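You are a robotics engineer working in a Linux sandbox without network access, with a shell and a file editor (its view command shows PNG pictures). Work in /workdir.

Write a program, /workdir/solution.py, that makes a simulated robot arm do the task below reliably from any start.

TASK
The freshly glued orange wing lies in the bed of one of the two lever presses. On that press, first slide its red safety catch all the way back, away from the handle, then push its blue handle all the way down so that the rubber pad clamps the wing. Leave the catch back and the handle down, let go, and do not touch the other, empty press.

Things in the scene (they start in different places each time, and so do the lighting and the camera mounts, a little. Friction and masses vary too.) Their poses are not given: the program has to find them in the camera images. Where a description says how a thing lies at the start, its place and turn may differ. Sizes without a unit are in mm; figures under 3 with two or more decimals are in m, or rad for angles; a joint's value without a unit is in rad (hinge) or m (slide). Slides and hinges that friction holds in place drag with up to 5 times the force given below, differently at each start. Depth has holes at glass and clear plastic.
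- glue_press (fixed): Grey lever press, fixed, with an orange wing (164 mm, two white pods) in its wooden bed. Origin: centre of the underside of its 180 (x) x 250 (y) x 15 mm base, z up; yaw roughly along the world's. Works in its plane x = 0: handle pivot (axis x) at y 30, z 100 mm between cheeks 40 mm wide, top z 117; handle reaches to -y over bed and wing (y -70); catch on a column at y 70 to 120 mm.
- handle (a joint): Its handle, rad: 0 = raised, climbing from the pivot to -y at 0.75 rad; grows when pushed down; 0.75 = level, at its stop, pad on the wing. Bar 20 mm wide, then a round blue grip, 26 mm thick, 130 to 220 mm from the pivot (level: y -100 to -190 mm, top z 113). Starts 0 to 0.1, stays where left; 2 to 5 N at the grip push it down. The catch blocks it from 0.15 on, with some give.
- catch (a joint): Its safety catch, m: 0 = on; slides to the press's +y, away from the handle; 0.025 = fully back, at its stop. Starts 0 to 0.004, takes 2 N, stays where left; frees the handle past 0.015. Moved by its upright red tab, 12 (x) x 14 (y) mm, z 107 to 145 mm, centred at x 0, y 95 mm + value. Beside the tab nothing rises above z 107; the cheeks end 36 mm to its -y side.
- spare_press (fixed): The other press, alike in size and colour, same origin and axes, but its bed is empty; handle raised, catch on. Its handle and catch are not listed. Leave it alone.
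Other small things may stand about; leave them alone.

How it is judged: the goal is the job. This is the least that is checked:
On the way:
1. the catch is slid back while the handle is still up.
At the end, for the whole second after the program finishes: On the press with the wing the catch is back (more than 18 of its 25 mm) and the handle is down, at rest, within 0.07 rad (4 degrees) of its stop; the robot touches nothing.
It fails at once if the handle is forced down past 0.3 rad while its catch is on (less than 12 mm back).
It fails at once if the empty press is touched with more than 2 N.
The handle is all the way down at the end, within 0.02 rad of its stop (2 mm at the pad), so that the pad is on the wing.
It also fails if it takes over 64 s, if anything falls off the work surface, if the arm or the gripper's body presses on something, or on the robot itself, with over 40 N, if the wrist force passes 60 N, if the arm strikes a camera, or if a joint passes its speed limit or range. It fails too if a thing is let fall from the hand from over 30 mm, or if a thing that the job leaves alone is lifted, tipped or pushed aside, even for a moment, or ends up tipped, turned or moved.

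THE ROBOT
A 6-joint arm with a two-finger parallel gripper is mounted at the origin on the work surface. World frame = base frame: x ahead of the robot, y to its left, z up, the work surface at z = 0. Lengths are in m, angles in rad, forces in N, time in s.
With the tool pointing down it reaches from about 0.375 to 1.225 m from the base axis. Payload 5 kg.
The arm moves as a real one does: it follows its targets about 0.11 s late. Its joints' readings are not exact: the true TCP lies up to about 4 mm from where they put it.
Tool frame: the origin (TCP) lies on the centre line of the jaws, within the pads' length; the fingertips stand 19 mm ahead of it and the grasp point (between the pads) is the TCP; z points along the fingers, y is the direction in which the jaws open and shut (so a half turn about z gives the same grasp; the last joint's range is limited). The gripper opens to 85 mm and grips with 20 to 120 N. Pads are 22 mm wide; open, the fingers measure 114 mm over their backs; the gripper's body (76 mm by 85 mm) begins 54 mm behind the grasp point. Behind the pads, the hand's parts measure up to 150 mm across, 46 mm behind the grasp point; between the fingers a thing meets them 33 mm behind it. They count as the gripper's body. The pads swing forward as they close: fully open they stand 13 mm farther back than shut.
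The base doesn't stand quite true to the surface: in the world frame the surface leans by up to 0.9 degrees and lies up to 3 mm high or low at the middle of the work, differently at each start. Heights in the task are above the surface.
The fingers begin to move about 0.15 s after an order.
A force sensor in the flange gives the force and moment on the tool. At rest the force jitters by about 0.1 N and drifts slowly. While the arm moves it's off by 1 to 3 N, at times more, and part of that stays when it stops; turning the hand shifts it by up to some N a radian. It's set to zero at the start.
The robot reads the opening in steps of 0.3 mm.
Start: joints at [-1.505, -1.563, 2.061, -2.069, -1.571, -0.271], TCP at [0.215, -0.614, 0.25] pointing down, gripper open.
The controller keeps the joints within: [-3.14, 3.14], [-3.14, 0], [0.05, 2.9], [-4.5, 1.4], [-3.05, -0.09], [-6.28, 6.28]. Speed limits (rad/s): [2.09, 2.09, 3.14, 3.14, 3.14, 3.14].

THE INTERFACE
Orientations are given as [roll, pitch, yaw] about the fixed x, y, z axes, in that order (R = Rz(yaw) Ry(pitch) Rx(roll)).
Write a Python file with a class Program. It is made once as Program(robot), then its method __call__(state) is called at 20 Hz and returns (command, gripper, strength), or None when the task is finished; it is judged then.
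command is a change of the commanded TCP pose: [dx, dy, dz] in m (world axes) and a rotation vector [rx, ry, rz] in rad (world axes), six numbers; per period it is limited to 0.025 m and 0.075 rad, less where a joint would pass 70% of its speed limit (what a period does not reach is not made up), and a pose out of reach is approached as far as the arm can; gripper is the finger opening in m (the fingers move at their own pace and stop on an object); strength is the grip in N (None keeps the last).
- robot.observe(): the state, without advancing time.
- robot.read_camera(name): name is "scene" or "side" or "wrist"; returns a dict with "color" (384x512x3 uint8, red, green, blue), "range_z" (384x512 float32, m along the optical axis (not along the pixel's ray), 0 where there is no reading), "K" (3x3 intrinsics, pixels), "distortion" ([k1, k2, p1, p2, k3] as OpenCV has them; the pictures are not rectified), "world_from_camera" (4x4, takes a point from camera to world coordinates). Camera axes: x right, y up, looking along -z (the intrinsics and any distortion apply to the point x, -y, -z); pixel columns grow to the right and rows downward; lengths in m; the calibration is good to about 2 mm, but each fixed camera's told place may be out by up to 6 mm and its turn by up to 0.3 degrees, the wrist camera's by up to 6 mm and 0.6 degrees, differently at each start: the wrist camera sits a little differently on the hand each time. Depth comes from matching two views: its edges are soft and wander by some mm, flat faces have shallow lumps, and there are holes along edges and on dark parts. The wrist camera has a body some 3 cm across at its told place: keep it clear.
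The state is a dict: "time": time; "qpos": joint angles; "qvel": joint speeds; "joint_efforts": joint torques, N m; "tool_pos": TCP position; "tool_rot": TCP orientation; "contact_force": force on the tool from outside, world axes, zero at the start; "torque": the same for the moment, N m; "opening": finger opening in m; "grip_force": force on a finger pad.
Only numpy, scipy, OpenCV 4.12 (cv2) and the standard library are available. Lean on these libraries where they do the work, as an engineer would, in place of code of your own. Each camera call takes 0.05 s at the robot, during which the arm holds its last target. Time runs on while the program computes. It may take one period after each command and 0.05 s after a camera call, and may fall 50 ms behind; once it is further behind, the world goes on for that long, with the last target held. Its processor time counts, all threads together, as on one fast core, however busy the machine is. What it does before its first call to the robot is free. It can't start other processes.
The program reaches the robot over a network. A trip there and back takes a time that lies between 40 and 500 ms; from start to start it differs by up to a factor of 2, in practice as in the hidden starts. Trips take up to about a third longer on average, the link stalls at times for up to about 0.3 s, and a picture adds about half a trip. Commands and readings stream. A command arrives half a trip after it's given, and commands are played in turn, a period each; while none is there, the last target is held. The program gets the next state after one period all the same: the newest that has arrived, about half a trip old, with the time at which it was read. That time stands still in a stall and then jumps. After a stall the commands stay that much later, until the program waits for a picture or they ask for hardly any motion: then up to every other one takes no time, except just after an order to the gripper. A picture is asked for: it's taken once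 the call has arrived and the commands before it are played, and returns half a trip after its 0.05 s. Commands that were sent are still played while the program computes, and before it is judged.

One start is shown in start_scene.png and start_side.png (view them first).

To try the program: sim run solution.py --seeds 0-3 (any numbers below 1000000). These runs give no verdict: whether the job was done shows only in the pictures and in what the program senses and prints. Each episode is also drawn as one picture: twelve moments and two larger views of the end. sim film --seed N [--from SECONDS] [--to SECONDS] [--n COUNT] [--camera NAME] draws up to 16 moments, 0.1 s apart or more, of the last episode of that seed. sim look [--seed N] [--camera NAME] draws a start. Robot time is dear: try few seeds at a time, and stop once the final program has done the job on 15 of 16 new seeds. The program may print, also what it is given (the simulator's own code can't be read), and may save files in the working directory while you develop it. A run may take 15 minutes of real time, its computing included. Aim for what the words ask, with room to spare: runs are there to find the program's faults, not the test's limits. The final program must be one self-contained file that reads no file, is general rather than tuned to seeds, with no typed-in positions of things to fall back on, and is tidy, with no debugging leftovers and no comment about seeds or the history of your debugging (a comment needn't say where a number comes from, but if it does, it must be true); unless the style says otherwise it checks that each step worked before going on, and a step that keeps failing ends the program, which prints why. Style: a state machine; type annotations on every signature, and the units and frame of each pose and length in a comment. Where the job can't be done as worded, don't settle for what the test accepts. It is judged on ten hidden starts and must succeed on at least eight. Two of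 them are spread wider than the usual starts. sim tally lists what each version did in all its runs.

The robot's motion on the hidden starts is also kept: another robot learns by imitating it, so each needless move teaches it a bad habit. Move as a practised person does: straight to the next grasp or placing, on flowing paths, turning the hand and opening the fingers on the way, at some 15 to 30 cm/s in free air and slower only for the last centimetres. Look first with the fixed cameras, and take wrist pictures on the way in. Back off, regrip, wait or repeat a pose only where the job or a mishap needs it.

View /workdir/start_scene.png

View /workdir/start_side.png

```bash
cd /workdir; ls -la; sim --help; sim run --help; sim film --help; sim look --help; nproc; python3 -V
```

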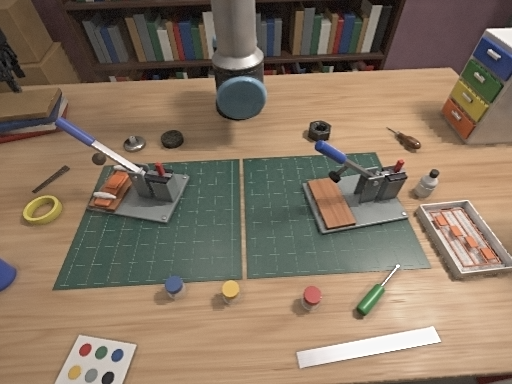

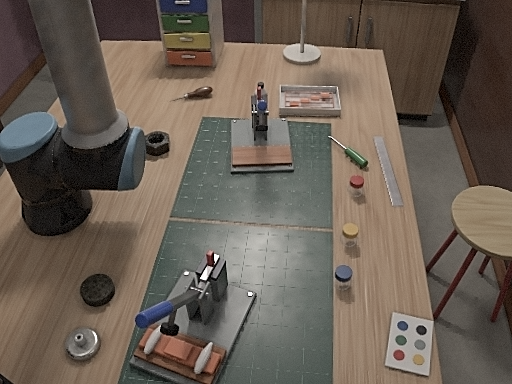

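```text
total 596
drwxr-xr-x  3 agent agent   4096 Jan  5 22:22 .
drwxr-xr-x 23 root  root    4096 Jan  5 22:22 ..
drwxr-xr-x  2 agent agent   4096 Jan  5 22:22 pics
-rw-r--r--  1 agent agent 284507 Jan  1  1970 start_scene.png
-rw-r--r--  1 agent agent 311252 Jan  1  1970 start_side.png
usage: sim [-h] {run,look,film,tally} ...

positional arguments:
  {run,look,film,tally}

options:
  -h, --help            show this help message and exit
usage: sim run [-h] [--seeds SEEDS] [--film] program

positional arguments:
  program

options:
  -h, --help     show this help message and exit
  --seeds SEEDS
  --film
usage: sim film [-h] [--seed SEED] [--from START] [--to STOP] [--n N]
                [--camera CAMERA]

options:
  -h, --help       show this help message and exit
  --seed SEED
  --from START
  --to STOP
  --n N
  --camera CAMERA
usage: sim look [-h] [--seed SEED] [--camera CAMERA]

options:
  -h, --help       show this help message and exit
  --seed SEED
  --camera CAMERA
4
Python 3.13.15
```

```bash
cd /workdir; mkdir -p data; cat > cap.py <<'E'
import numpy as np, pickle, os, time
class Program:
    def __init__(s, robot):
        d={n:robot.read_camera(n) for n in ("scene","side","wrist")}
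        d['state']=robot.observe()
        h=int(abs(d['scene']['world_from_camera'][0,3])*1e6)
        pickle.dump(d,open(f'/workdir/data/c{h}.pkl','wb'))
        print(h,d['state'])
        np.set_printoptions(precision=4,suppress=True)
        for n in ("scene","side","wrist"): print(n,d[n]['K'].ravel(),d[n]['distortion'],d[n]['world_from_camera'])
    def __call__(s,state): return None
E
sim run cap.py --seeds 0-5; ls data pics; python3 -c "import cv2,scipy,matplotlib"
```

```text
seed 0: ran (2.48 s)
  peaks (forces smoothed over 0.04 s; joint_speed as a share of its limit): {'wrist_N': 0.04, 'joint_speed': 0.0}
  printed:
    993900 {'time': 1.0583, 'qpos': array([-1.50500275, -1.56329148,  2.06120541, -2.06879675, -1.5707856 ,
           -0.27099295]), 'qvel': array([-1.62071195e-04,  1.56588023e-04,  1.60100040e-04, -2.28882343e-04,
            6.47231371e-05,  2.04362332e-04]), 'joint_efforts': array([-2.72594386e-01, -4.15682456e+01, -4.16330919e+01, -4.13928256e+00,
           -8.44510522e-03,  3.20427222e-03]), 'tool_pos': array([ 0.21480279, -0.6134984 ,  0.25033705]), 'tool_rot': array([ 3.14157984e+00, -8.61952720e-05, -1.23400981e+00]), 'contact_force': array([-0.23496214, -0.10024937, -0.232034  ]), 'torque': array([-0.0035419 ,  0.00440264, -0.00213644]), 'grip_force': 0.0, 'opening': 0.085408}
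    scene [283.056    0.     255.1277   0.     283.056  192.5655   0.       0.
       1.    ] [-0.003  0.     0.     0.     0.   ] [[ 0.0452 -0.7763  0.6288  0.9939]
     [ 0.9989  0.0263 -0.0393  0.0167]
     [ 0.0139  0.6298  0.7766  0.6748]
     [ 0.      0.      0.      1.    ]]
    side [462.7741   0.     257.4208   0.     462.7741 195.1381   0.       0.
       1.    ] [-0.1516  0.      0.      0.      0.    ] [[ 0.9896 -0.1017  0.1018  0.643 ]
     [ 0.1437  0.662  -0.7356 -0.8014]
     [ 0.0074  0.7426  0.6697  0.8492]
     [ 0.      0.      0.      1.    ]]
    wrist [381.7658   0.     251.8044   0.     381.7658 190.1541   0.       0.
       1.    ] [0.0276 0.     0.     0.     0.    ] [[-0.9438  0.3177  0.0909  0.2548]
     [-0.3305 -0.9066 -0.2623 -0.6742]
     [-0.0009 -0.2776  0.9607  0.3743]
     [ 0.      0.      0.      1.    ]]
seed 1: ran (2.35 s)
  peaks (forces smoothed over 0.04 s; joint_speed as a share of its limit): {'wrist_N': 0.04, 'joint_speed': 0.0}
  printed:
    1004343 {'time': 0.95, 'qpos': array([-1.50500614, -1.56329907,  2.06120549, -2.06879953, -1.57080148,
           -0.27098971]), 'qvel': array([-2.51353130e-05, -2.05264475e-04, -9.19945810e-04, -8.37193566e-04,
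           -1.01007787e-05,  5.02744094e-04]), 'joint_efforts': array([ 5.31315026e-01, -4.21849677e+01, -4.14556109e+01, -4.12119419e+00,
            1.77390391e-02,  4.16892609e-03]), 'tool_pos': array([ 0.21479643, -0.6134996 ,  0.25034209]), 'tool_rot': array([ 3.14156178e+00, -9.18705866e-05, -1.23401643e+00]), 'contact_force': array([ 0.10964728, -0.19000832, -0.01530185]), 'torque': array([-0.00218306, -0.0075727 , -0.00847121]), 'grip_force': 0.0, 'opening': 0.085408}
    scene [283.056    0.     255.1277   0.     283.056  192.5655   0.       0.
       1.    ] [-0.003  0.     0.     0.     0.   ] [[ 0.1079 -0.744   0.6594  1.0043]
     [ 0.9942  0.0773 -0.0754  0.0015]
     [ 0.0051  0.6637  0.748   0.628 ]
     [ 0.      0.      0.      1.    ]]
    side [462.7741   0.     257.4208   0.     462.7741 195.1381   0.       0.
       1.    ] [-0.1516  0.      0.      0.      0.    ] [[ 0.9923 -0.0575  0.1101  0.6532]
     [ 0.1196  0.6825 -0.7211 -0.7792]
     [-0.0337  0.7287  0.684   0.867 ]
     [ 0.      0.      0.      1.    ]]
    wrist [381.7658   0.     251.8044   0.     381.7658 190.1541   0.       0.
       1.    ] [0.0276 0.     0.     0.     0.    ] [[-0.9438  0.3177  0.0909  0.2548]
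     [-0.3305 -0.9066 -0.2623 -0.6742]
     [-0.0009 -0.2776  0.9607  0.3743]
     [ 0.      0.      0.      1.    ]]
seed 2: ran (2.31 s)
  peaks (forces smoothed over 0.04 s; joint_speed as a share of its limit): {'wrist_N': 0.03, 'joint_speed': 0.0}
  printed:
    1011287 {'time': 0.9167, 'qpos': array([-1.50500214, -1.56328859,  2.06119857, -2.06880617, -1.57080408,
           -0.27100492]), 'qvel': array([-0.00016926,  0.00036966,  0.00014016, -0.00019891, -0.00029531,
           -0.00047874]), 'joint_efforts': array([-4.60941911e-01, -4.14217456e+01, -4.16822299e+01, -4.15810645e+00,
           -1.09047252e-02,  5.03955967e-03]), 'tool_pos': array([ 0.2147986 , -0.61350506,  0.25034063]), 'tool_rot': array([ 3.14155845e+00, -9.41452315e-05, -1.23399722e+00]), 'contact_force': array([-0.1097034 , -0.64079924, -0.18840505]), 'torque': array([ 0.00015215,  0.0004743 , -0.00035627]), 'grip_force': 0.0, 'opening': 0.085408}
    scene [283.056    0.     255.1277   0.     283.056  192.5655   0.       0.
       1.    ] [-0.003  0.     0.     0.     0.   ] [[ 0.0269 -0.7709  0.6364  1.0113]
     [ 0.9996  0.0227 -0.0148  0.0217]
     [-0.003   0.6366  0.7712  0.6587]
     [ 0.      0.      0.      1.    ]]
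    side [462.7741   0.     257.4208   0.     462.7741 195.1381   0.       0.
       1.    ] [-0.1516  0.      0.      0.      0.    ] [[ 0.9909 -0.1041  0.0851  0.6363]
     [ 0.1336  0.6902 -0.7112 -0.7852]
     [ 0.0153  0.7161  0.6978  0.8809]
     [ 0.      0.      0.      1.    ]]
    wrist [381.7658   0.     251.8044   0.     381.7658 190.1541   0.       0.
       1.    ] [0.0276 0.     0.     0.     0.    ] [[-0.9438  0.3177  0.0909  0.2548]
     [-0.3305 -0.9066 -0.2623 -0.6742]
     [-0.0009 -0.2776  0.9607  0.3743]
     [ 0.      0.      0.      1.    ]]
seed 3: ran (2.14 s)
  peaks (forces smoothed over 0.04 s; joint_speed as a share of its limit): {'wrist_N': 0.04, 'joint_speed': 0.0}
  printed:
    1002403 {'time': 0.7667, 'qpos': array([-1.50499554, -1.56329191,  2.0612014 , -2.06880353, -1.57080218,
           -0.27100557]), 'qvel': array([-1.85750531e-04,  1.86363723e-04, -2.88075163e-05, -4.50434172e-04,
            6.18050730e-05,  7.09346367e-05]), 'joint_efforts': array([-7.37418770e-01, -4.19264168e+01, -4.15213930e+01, -4.13313297e+00,
           -3.53305149e-02,  1.40775639e-03]), 'tool_pos': array([ 0.214803  , -0.61350113,  0.25034063]), 'tool_rot': array([ 3.14156086e+00, -9.25687558e-05, -1.23398997e+00]), 'contact_force': array([ 0.18348147, -0.18888792, -0.10836103]), 'torque': array([-0.00194684,  0.00435009,  0.00512738]), 'grip_force': 0.0, 'opening': 0.085408}
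    scene [283.056    0.     255.1277   0.     283.056  192.5655   0.       0.
       1.    ] [-0.003  0.     0.     0.     0.   ] [[ 0.0526 -0.7788  0.6251  1.0024]
     [ 0.9986  0.0412 -0.0326  0.0102]
     [-0.0003  0.6259  0.7799  0.6642]
     [ 0.      0.      0.      1.    ]]
    side [462.7741   0.     257.4208   0.     462.7741 195.1381   0.       0.
       1.    ] [-0.1516  0.      0.      0.      0.    ] [[ 0.9901 -0.111   0.0864  0.6097]
     [ 0.1389  0.6746 -0.725  -0.7741]
     [ 0.0222  0.7298  0.6833  0.8499]
     [ 0.      0.      0.      1.    ]]
    wrist [381.7658   0.     251.8044   0.     381.7658 190.1541   0.       0.
       1.    ] [0.0276 0.     0.     0.     0.    ] [[-0.9438  0.3177  0.0909  0.2548]
     [-0.3305 -0.9066 -0.2623 -0.6742]
     [-0.0009 -0.2776  0.9607  0.3743]
     [ 0.      0.      0.      1.    ]]
seed 4: ran (2.24 s)
  peaks (forces smoothed over 0.04 s; joint_speed as a share of its limit): {'wrist_N': 0.03, 'joint_speed': 0.0}
  printed:
    1015632 {'time': 0.8583, 'qpos': array([-1.50499904, -1.56330055,  2.06120195, -2.06879949, -1.5708006 ,
           -0.27100389]), 'qvel': array([-6.05950167e-05,  1.36562984e-04,  6.44749952e-04,  1.27987410e-04,
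            9.90686789e-04,  3.28421671e-04]), 'joint_efforts': array([ 4.62197603e-01, -4.23352641e+01, -4.14038145e+01, -4.11732591e+00,
            1.93214159e-02, -6.46887815e-03]), 'tool_pos': array([ 0.21480115, -0.61349986,  0.25034521]), 'tool_rot': array([ 3.14156130e+00, -9.68959895e-05, -1.23399515e+00]), 'contact_force': array([ 0.0502659 , -0.02512738,  0.07621052]), 'torque': array([ 0.00549463,  0.00099255, -0.00180128]), 'grip_force': 0.0, 'opening': 0.085408}
    scene [283.056    0.     255.1277   0.     283.056  192.5655   0.       0.
       1.    ] [-0.003  0.     0.     0.     0.   ] [[ 0.0582 -0.7407  0.6693  1.0156]
     [ 0.9983  0.0496 -0.032   0.0399]
     [-0.0095  0.67    0.7423  0.6577]
     [ 0.      0.      0.      1.    ]]
    side [462.7741   0.     257.4208   0.     462.7741 195.1381   0.       0.
       1.    ] [-0.1516  0.      0.      0.      0.    ] [[ 0.9823 -0.1215  0.1428  0.6658]
     [ 0.1873  0.6695 -0.7188 -0.8047]
     [-0.0082  0.7328  0.6804  0.8866]
     [ 0.      0.      0.      1.    ]]
    wrist [381.7658   0.     251.8044   0.     381.7658 190.1541   0.       0.
       1.    ] [0.0276 0.     0.     0.     0.    ] [[-0.9438  0.3177  0.0909  0.2548]
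     [-0.3305 -0.9066 -0.2623 -0.6742]
     [-0.0009 -0.2776  0.9607  0.3743]
     [ 0.      0.      0.      1.    ]]
seed 5: ran (2.09 s)
  peaks (forces smoothed over 0.04 s; joint_speed as a share of its limit): {'wrist_N': 0.03, 'joint_speed': 0.0}
  printed:
    1000232 {'time': 0.7167, 'qpos': array([-1.50499399, -1.56330673,  2.06120151, -2.06880327, -1.57079515,
           -0.27099786]), 'qvel': array([-1.99973690e-04,  1.10894357e-05, -8.29326821e-05,  4.08058019e-04,
            7.53830083e-04,  2.78395294e-04]), 'joint_efforts': array([-4.41646746e-01, -4.12203817e+01, -4.17387494e+01, -4.15388917e+00,
           -1.07152957e-02, -1.12268301e-03]), 'tool_pos': array([ 0.21480577, -0.61349952,  0.25034982]), 'tool_rot': array([ 3.14156376e+00, -1.08383238e-04, -1.23399614e+00]), 'contact_force': array([-0.16295872, -0.194884  ,  0.01965363]), 'torque': array([-0.00444303,  0.00212754,  0.00104423]), 'grip_force': 0.0, 'opening': 0.085408}
    scene [283.056    0.     255.1277   0.     283.056  192.5655   0.       0.
       1.    ] [-0.003  0.     0.     0.     0.   ] [[ 0.0495 -0.7717  0.6341  1.0002]
     [ 0.9984  0.0218 -0.0514  0.0017]
     [ 0.0259  0.6356  0.7716  0.6568]
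     [ 0.      0.      0.      1.    ]]
    side [462.7741   0.     257.4208   0.     462.7741 195.1381   0.       0.
       1.    ] [-0.1516  0.      0.      0.      0.    ] [[ 0.9932 -0.0643  0.0969  0.6257]
     [ 0.115   0.6648 -0.7381 -0.7944]
     [-0.0169  0.7443  0.6677  0.8618]
     [ 0.      0.      0.      1.    ]]
    wrist [381.7658   0.     251.8044   0.     381.7658 190.1541   0.       0.
       1.    ] [0.0276 0.     0.     0.     0.    ] [[-0.9438  0.3177  0.0909  0.2548]
     [-0.3305 -0.9066 -0.2623 -0.6742]
     [-0.0009 -0.2776  0.9607  0.3743]
     [ 0.      0.      0.      1.    ]]
6 run
data:
c1000232.pkl
c1002403.pkl
c1004343.pkl
c1011287.pkl
c1015632.pkl
c993900.pkl

pics:
Traceback (most recent call last):
  File "<string>", line 1, in <module>
    import cv2,scipy,matplotlib
ModuleNotFoundError: No module named 'matplotlib'
```

```bash
cd /workdir; i=0; for h in 993900 1004343 1011287 1002403 1015632 1000232; do mv data/c$h.pkl data/s$i.pkl; i=$((i+1)); done
cat > v.py <<'E'
import pickle,cv2,numpy as np
D=[pickle.load(open(f'data/s{i}.pkl','rb')) for i in range(6)]
rows=[np.hstack([D[j][n]['color'] for j in (i,i+3) for n in ('scene','side')]) for i in range(3)]
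cv2.imwrite('a.png',np.vstack(rows)[...,::-1])
d=D[0]
def dep(r): 
    c=cv2.applyColorMap(np.uint8((r*1000)%256),cv2.COLORMAP_TURBO); c[r==0]=0; return c
cv2.imwrite('b.png',np.vstack([np.hstack([d[n]['color'][...,::-1] for n in ('scene','side','wrist')]),np.hstack([dep(d[n]['range_z']) for n in ('scene','side','wrist')])]))
E
python3 v.py
```

View /workdir/a.png

View /workdir/b.png

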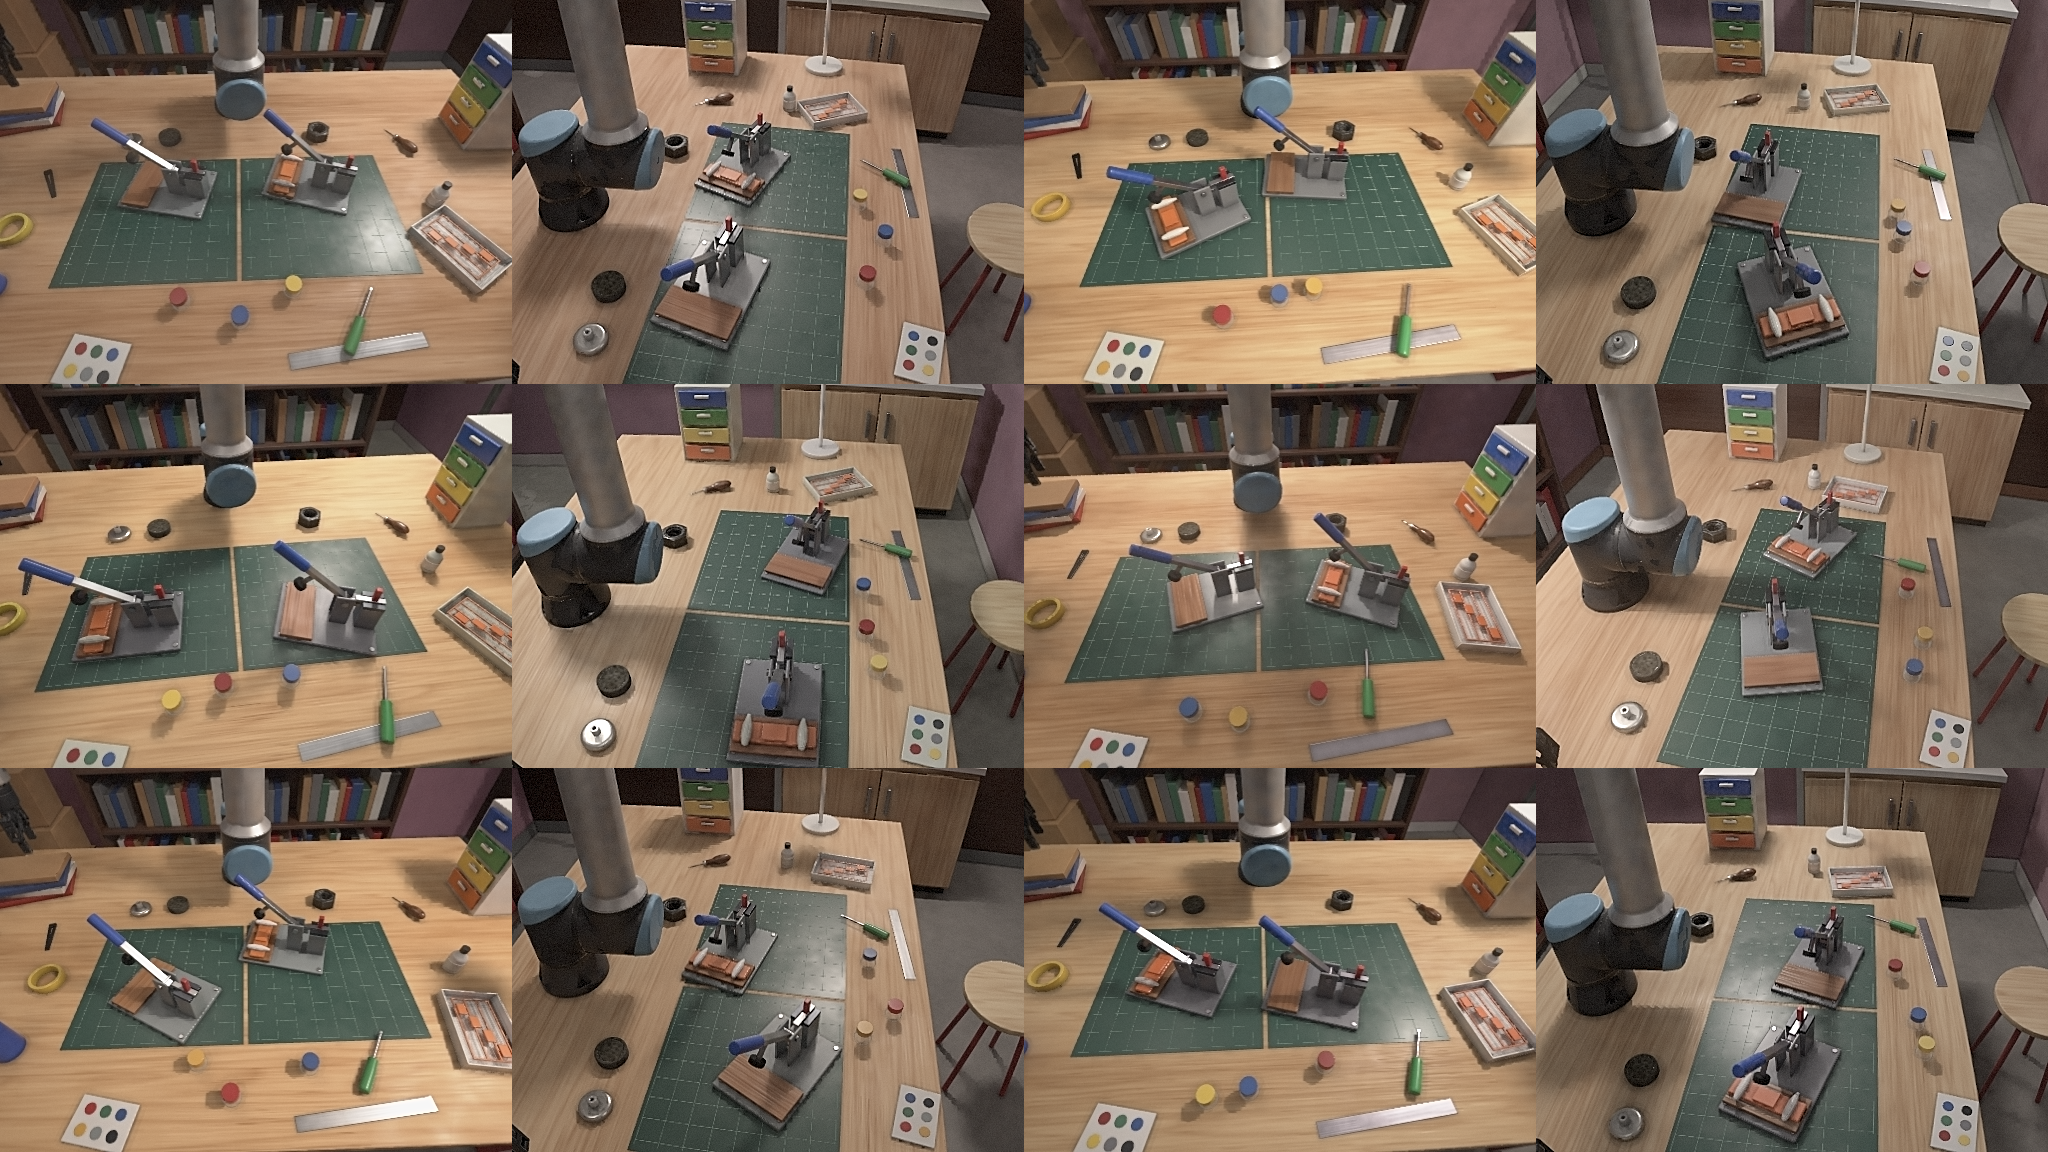

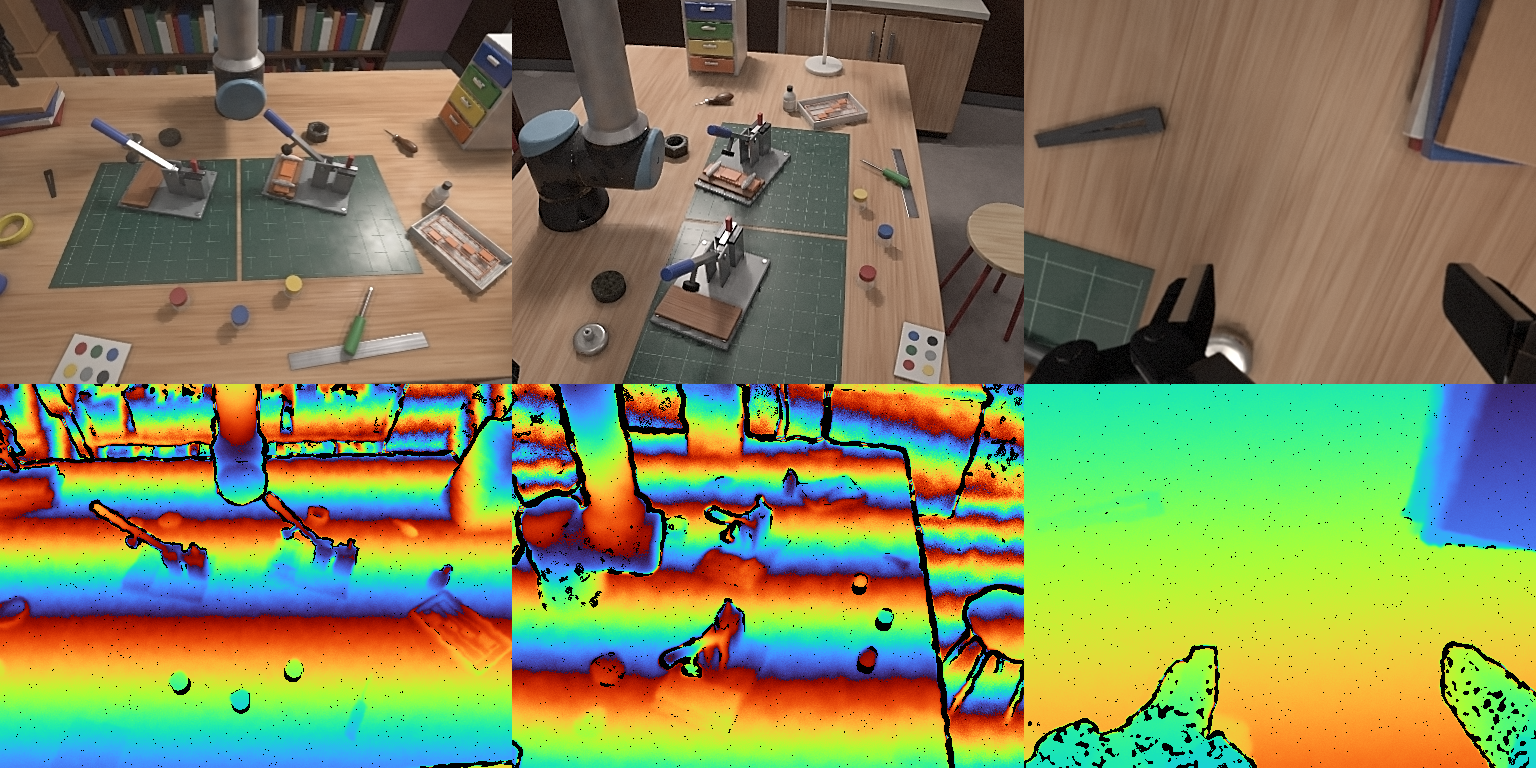

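```bash
cd /workdir; cat > p.py <<'E'
import pickle,cv2,numpy as np
from scipy import ndimage
np.set_printoptions(precision=4,suppress=True,linewidth=150)
def cloud(s):
    h,w=s['range_z'].shape
    uv=np.stack(np.meshgrid(np.arange(w),np.arange(h)),-1).astype(np.float32)
    n=cv2.undistortPoints(uv.reshape(-1,1,2),s['K'],np.array(s['distortion'])).reshape(h,w,2)
    z=s['range_z']; T=s['world_from_camera']
    P=np.stack([n[...,0]*z,-n[...,1]*z,-z],-1)@T[:3,:3].T+T[:3,3]
    return P,z>0
if __name__=='__main__':
  rows=[]
  for i in range(6):
    d=pickle.load(open(f'data/s{i}.pkl','rb'))
    row=[]
    for n in('scene','side'):
        P,ok=cloud(d[n]); hsv=cv2.cvtColor(d[n]['color'],cv2.COLOR_RGB2HSV)
        ok&=(P[...,0]>.15)&(P[...,0]<.95)&(abs(P[...,1])<.65)
        Q=P[ok&(abs(P[...,2])<.025)]
        for t in(.01,.005,.003,.003):
            c=np.linalg.lstsq(np.c_[Q[:,:2]-[.5,0],np.ones(len(Q))],Q[:,2],rcond=None)[0]
            r=Q[:,2]-np.c_[Q[:,:2]-[.5,0],np.ones(len(Q))]@c; Q=Q[abs(r)<t]
        H=P[...,2]-(P[...,:2]-[.5,0])@c[:2]-c[2]
        print(i,n,c,r.std())
        for nm,m in(('blue',(abs(hsv[...,0].astype(int)-113)<14)&(hsv[...,1]>80)&(H>.15)&(H<.29)),('red',((hsv[...,0]<7)|(hsv[...,0]>170))&(hsv[...,1]>110)&(H>.1)&(H<.16))):
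            L,k=ndimage.label(m&ok,np.ones((3,3)))
            for j in range(1,k+1):
                q=L==j
                if q.sum()>8:
                    print('   ',nm,q.sum(),P[q].mean(0),H[q].mean().round(4),np.median(hsv[q],0))
                    if nm=='red' and q.sum()>15:
                        v,u=np.argwhere(q).mean(0)
                        cc=(u-45,v) if n=='scene' else (u,v+50)
                        row.append(cv2.resize(cv2.getRectSubPix(d[n]['color'],(150,130),cc),None,fx=3,fy=3,interpolation=cv2.INTER_CUBIC))
    row=(row+[row[0]*0]*4)[:4]; rows.append(np.hstack(row))
  cv2.imwrite('a.png',np.vstack(rows[:4])[...,::-1])
E
python3 p.py
```

View /workdir/a.png

```text
0 scene [-0.0072  0.0122  0.0095] 0.0014685793990618107
    blue 117 [0.3998 0.1092 0.2252] 0.2136 [117.  94. 109.]
    blue 152 [ 0.4192 -0.3117  0.2201] 0.2138 [116.  93. 125.]
    red 24 [0.46   0.3033 0.1366] 0.1231 [  5.  119.5  68.5]
    red 31 [ 0.4618 -0.114   0.1357] 0.1273 [  2. 129.  86.]
0 side [-0.0049  0.0098  0.0023] 0.0016195947411423962
    blue 80 [0.3944 0.1054 0.2174] 0.2136 [117.  94.  73.]
    blue 287 [ 0.4178 -0.3217  0.2153] 0.2157 [114. 114.  90.]
    red 26 [0.459  0.3165 0.121 ] 0.1154 [  2.5 165.5  73.5]
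    red 63 [ 0.4575 -0.1113  0.12  ] 0.1186 [  1. 175.  54.]
1 scene [-0.014   0.0021 -0.003 ] 0.001459039219473708
    blue 318 [0.5872 0.1276 0.2106] 0.2145 [113. 130.  97.]
    blue 403 [ 0.5898 -0.3631  0.219 ] 0.2239 [113. 123. 105.]
    red 69 [ 0.5821 -0.1699  0.122 ] 0.1264 [  1. 153.  86.]
    red 60 [0.6431 0.3201 0.1218] 0.1261 [  3.  152.5  87. ]
1 side [-0.0149 -0.0021 -0.0024] 0.0016284112224129617
    blue 35 [0.5758 0.1023 0.2249] 0.2287 [113. 113. 122.]
    blue 226 [ 0.5835 -0.3799  0.23  ] 0.2328 [113. 112. 106.]
    red 14 [0.6401 0.3232 0.1063] 0.1115 [  2.5 124.5  76. ]
    red 38 [ 0.5792 -0.1709  0.1166] 0.1198 [  1. 126.  82.]
2 scene [ 0.0006  0.016  -0.0011] 0.0014585517492809877
    blue 17 [0.3632 0.0037 0.2237] 0.2248 [113.  89. 138.]
    blue 151 [0.394  0.0157 0.2131] 0.214 [115. 109. 114.]
    blue 332 [ 0.5402 -0.3056  0.2074] 0.2133 [114. 117. 138.]
    red 42 [0.4361 0.2164 0.1208] 0.1184 [  4.  152.5  78. ]
    red 57 [ 0.6357 -0.1315  0.1201] 0.1232 [  2. 136. 111.]
2 side [ 0.0072  0.0118 -0.0003] 0.0016216704353751055
    blue 118 [0.3933 0.008  0.2178] 0.2187 [116.   95.5  75. ]
    blue 264 [ 0.543  -0.3148  0.2167] 0.2204 [115. 115.  88.]
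    red 42 [0.4439 0.2161 0.1166] 0.1147 [  2.  156.5  58.5]
    red 51 [ 0.6393 -0.1355  0.1215] 0.1224 [  2. 163.  57.]
3 scene [ 0.0135  0.0029 -0.0049] 0.0014542246364243388
    blue 248 [0.3907 0.0122 0.213 ] 0.2194 [113.  106.  148.5]
    blue 394 [ 0.5822 -0.2838  0.2188] 0.2233 [112. 120. 145.]
    red 54 [0.4103 0.2156 0.1155] 0.121 [  4.  147.5 128. ]
    red 54 [ 0.4906 -0.1108  0.1146] 0.1199 [  2. 143. 143.]
3 side [ 0.0161 -0.0016 -0.0082] 0.0016132007057857577
    blue 96 [0.3942 0.0022 0.216 ] 0.2259 [113.  111.   81.5]
    blue 218 [ 0.5834 -0.3029  0.2294] 0.2358 [113. 118.  83.]
    red 20 [0.414  0.2211 0.1018] 0.1118 [  1.  130.5  70.5]
    red 73 [ 0.4933 -0.1063  0.1123] 0.1204 [  1. 130.  82.]
4 scene [-0.014  -0.0015  0.0105] 0.001470382521980918
    blue 26 [ 0.5288 -0.2054  0.2073] 0.1969 [117.   83.5  98. ]
    red 32 [ 0.4704 -0.034   0.1315] 0.1205 [  4. 125.  74.]
    red 51 [0.5493 0.372  0.1327] 0.1234 [  4. 145.  89.]
4 side [-0.0118 -0.001   0.0076] 0.0016140965025154264
    blue 73 [ 0.5373 -0.2633  0.2365] 0.2291 [113. 106. 106.]
    red 27 [0.5434 0.3796 0.1188] 0.1121 [  3. 129. 121.]
5 scene [-0.0052  0.011   0.0004] 0.0014637178540453167
    blue 15 [0.268  0.0255 0.2468] 0.2449 [101.  86.  69.]
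    blue 320 [ 0.4914 -0.3314  0.2058] 0.209 [114. 118. 128.]
    blue 314 [0.5537 0.0311 0.2129] 0.2124 [113. 129. 107.]
    red 66 [ 0.5539 -0.1388  0.1234] 0.1248 [  1. 147.  96.]
    red 49 [0.6071 0.2227 0.1268] 0.1245 [  2. 150.  75.]
5 side [0.0005 0.0149 0.0051] 0.001622306632859277
    blue 54 [0.5387 0.0012 0.2314] 0.2262 [114.  121.5  88. ]
    blue 306 [ 0.4853 -0.3403  0.2097] 0.2096 [114. 124.  92.]
    red 28 [0.5999 0.2329 0.1212] 0.1125 [  1.5 130.   69.5]
    red 65 [ 0.5513 -0.143   0.1245] 0.1214 [  0. 184.  49.]
```

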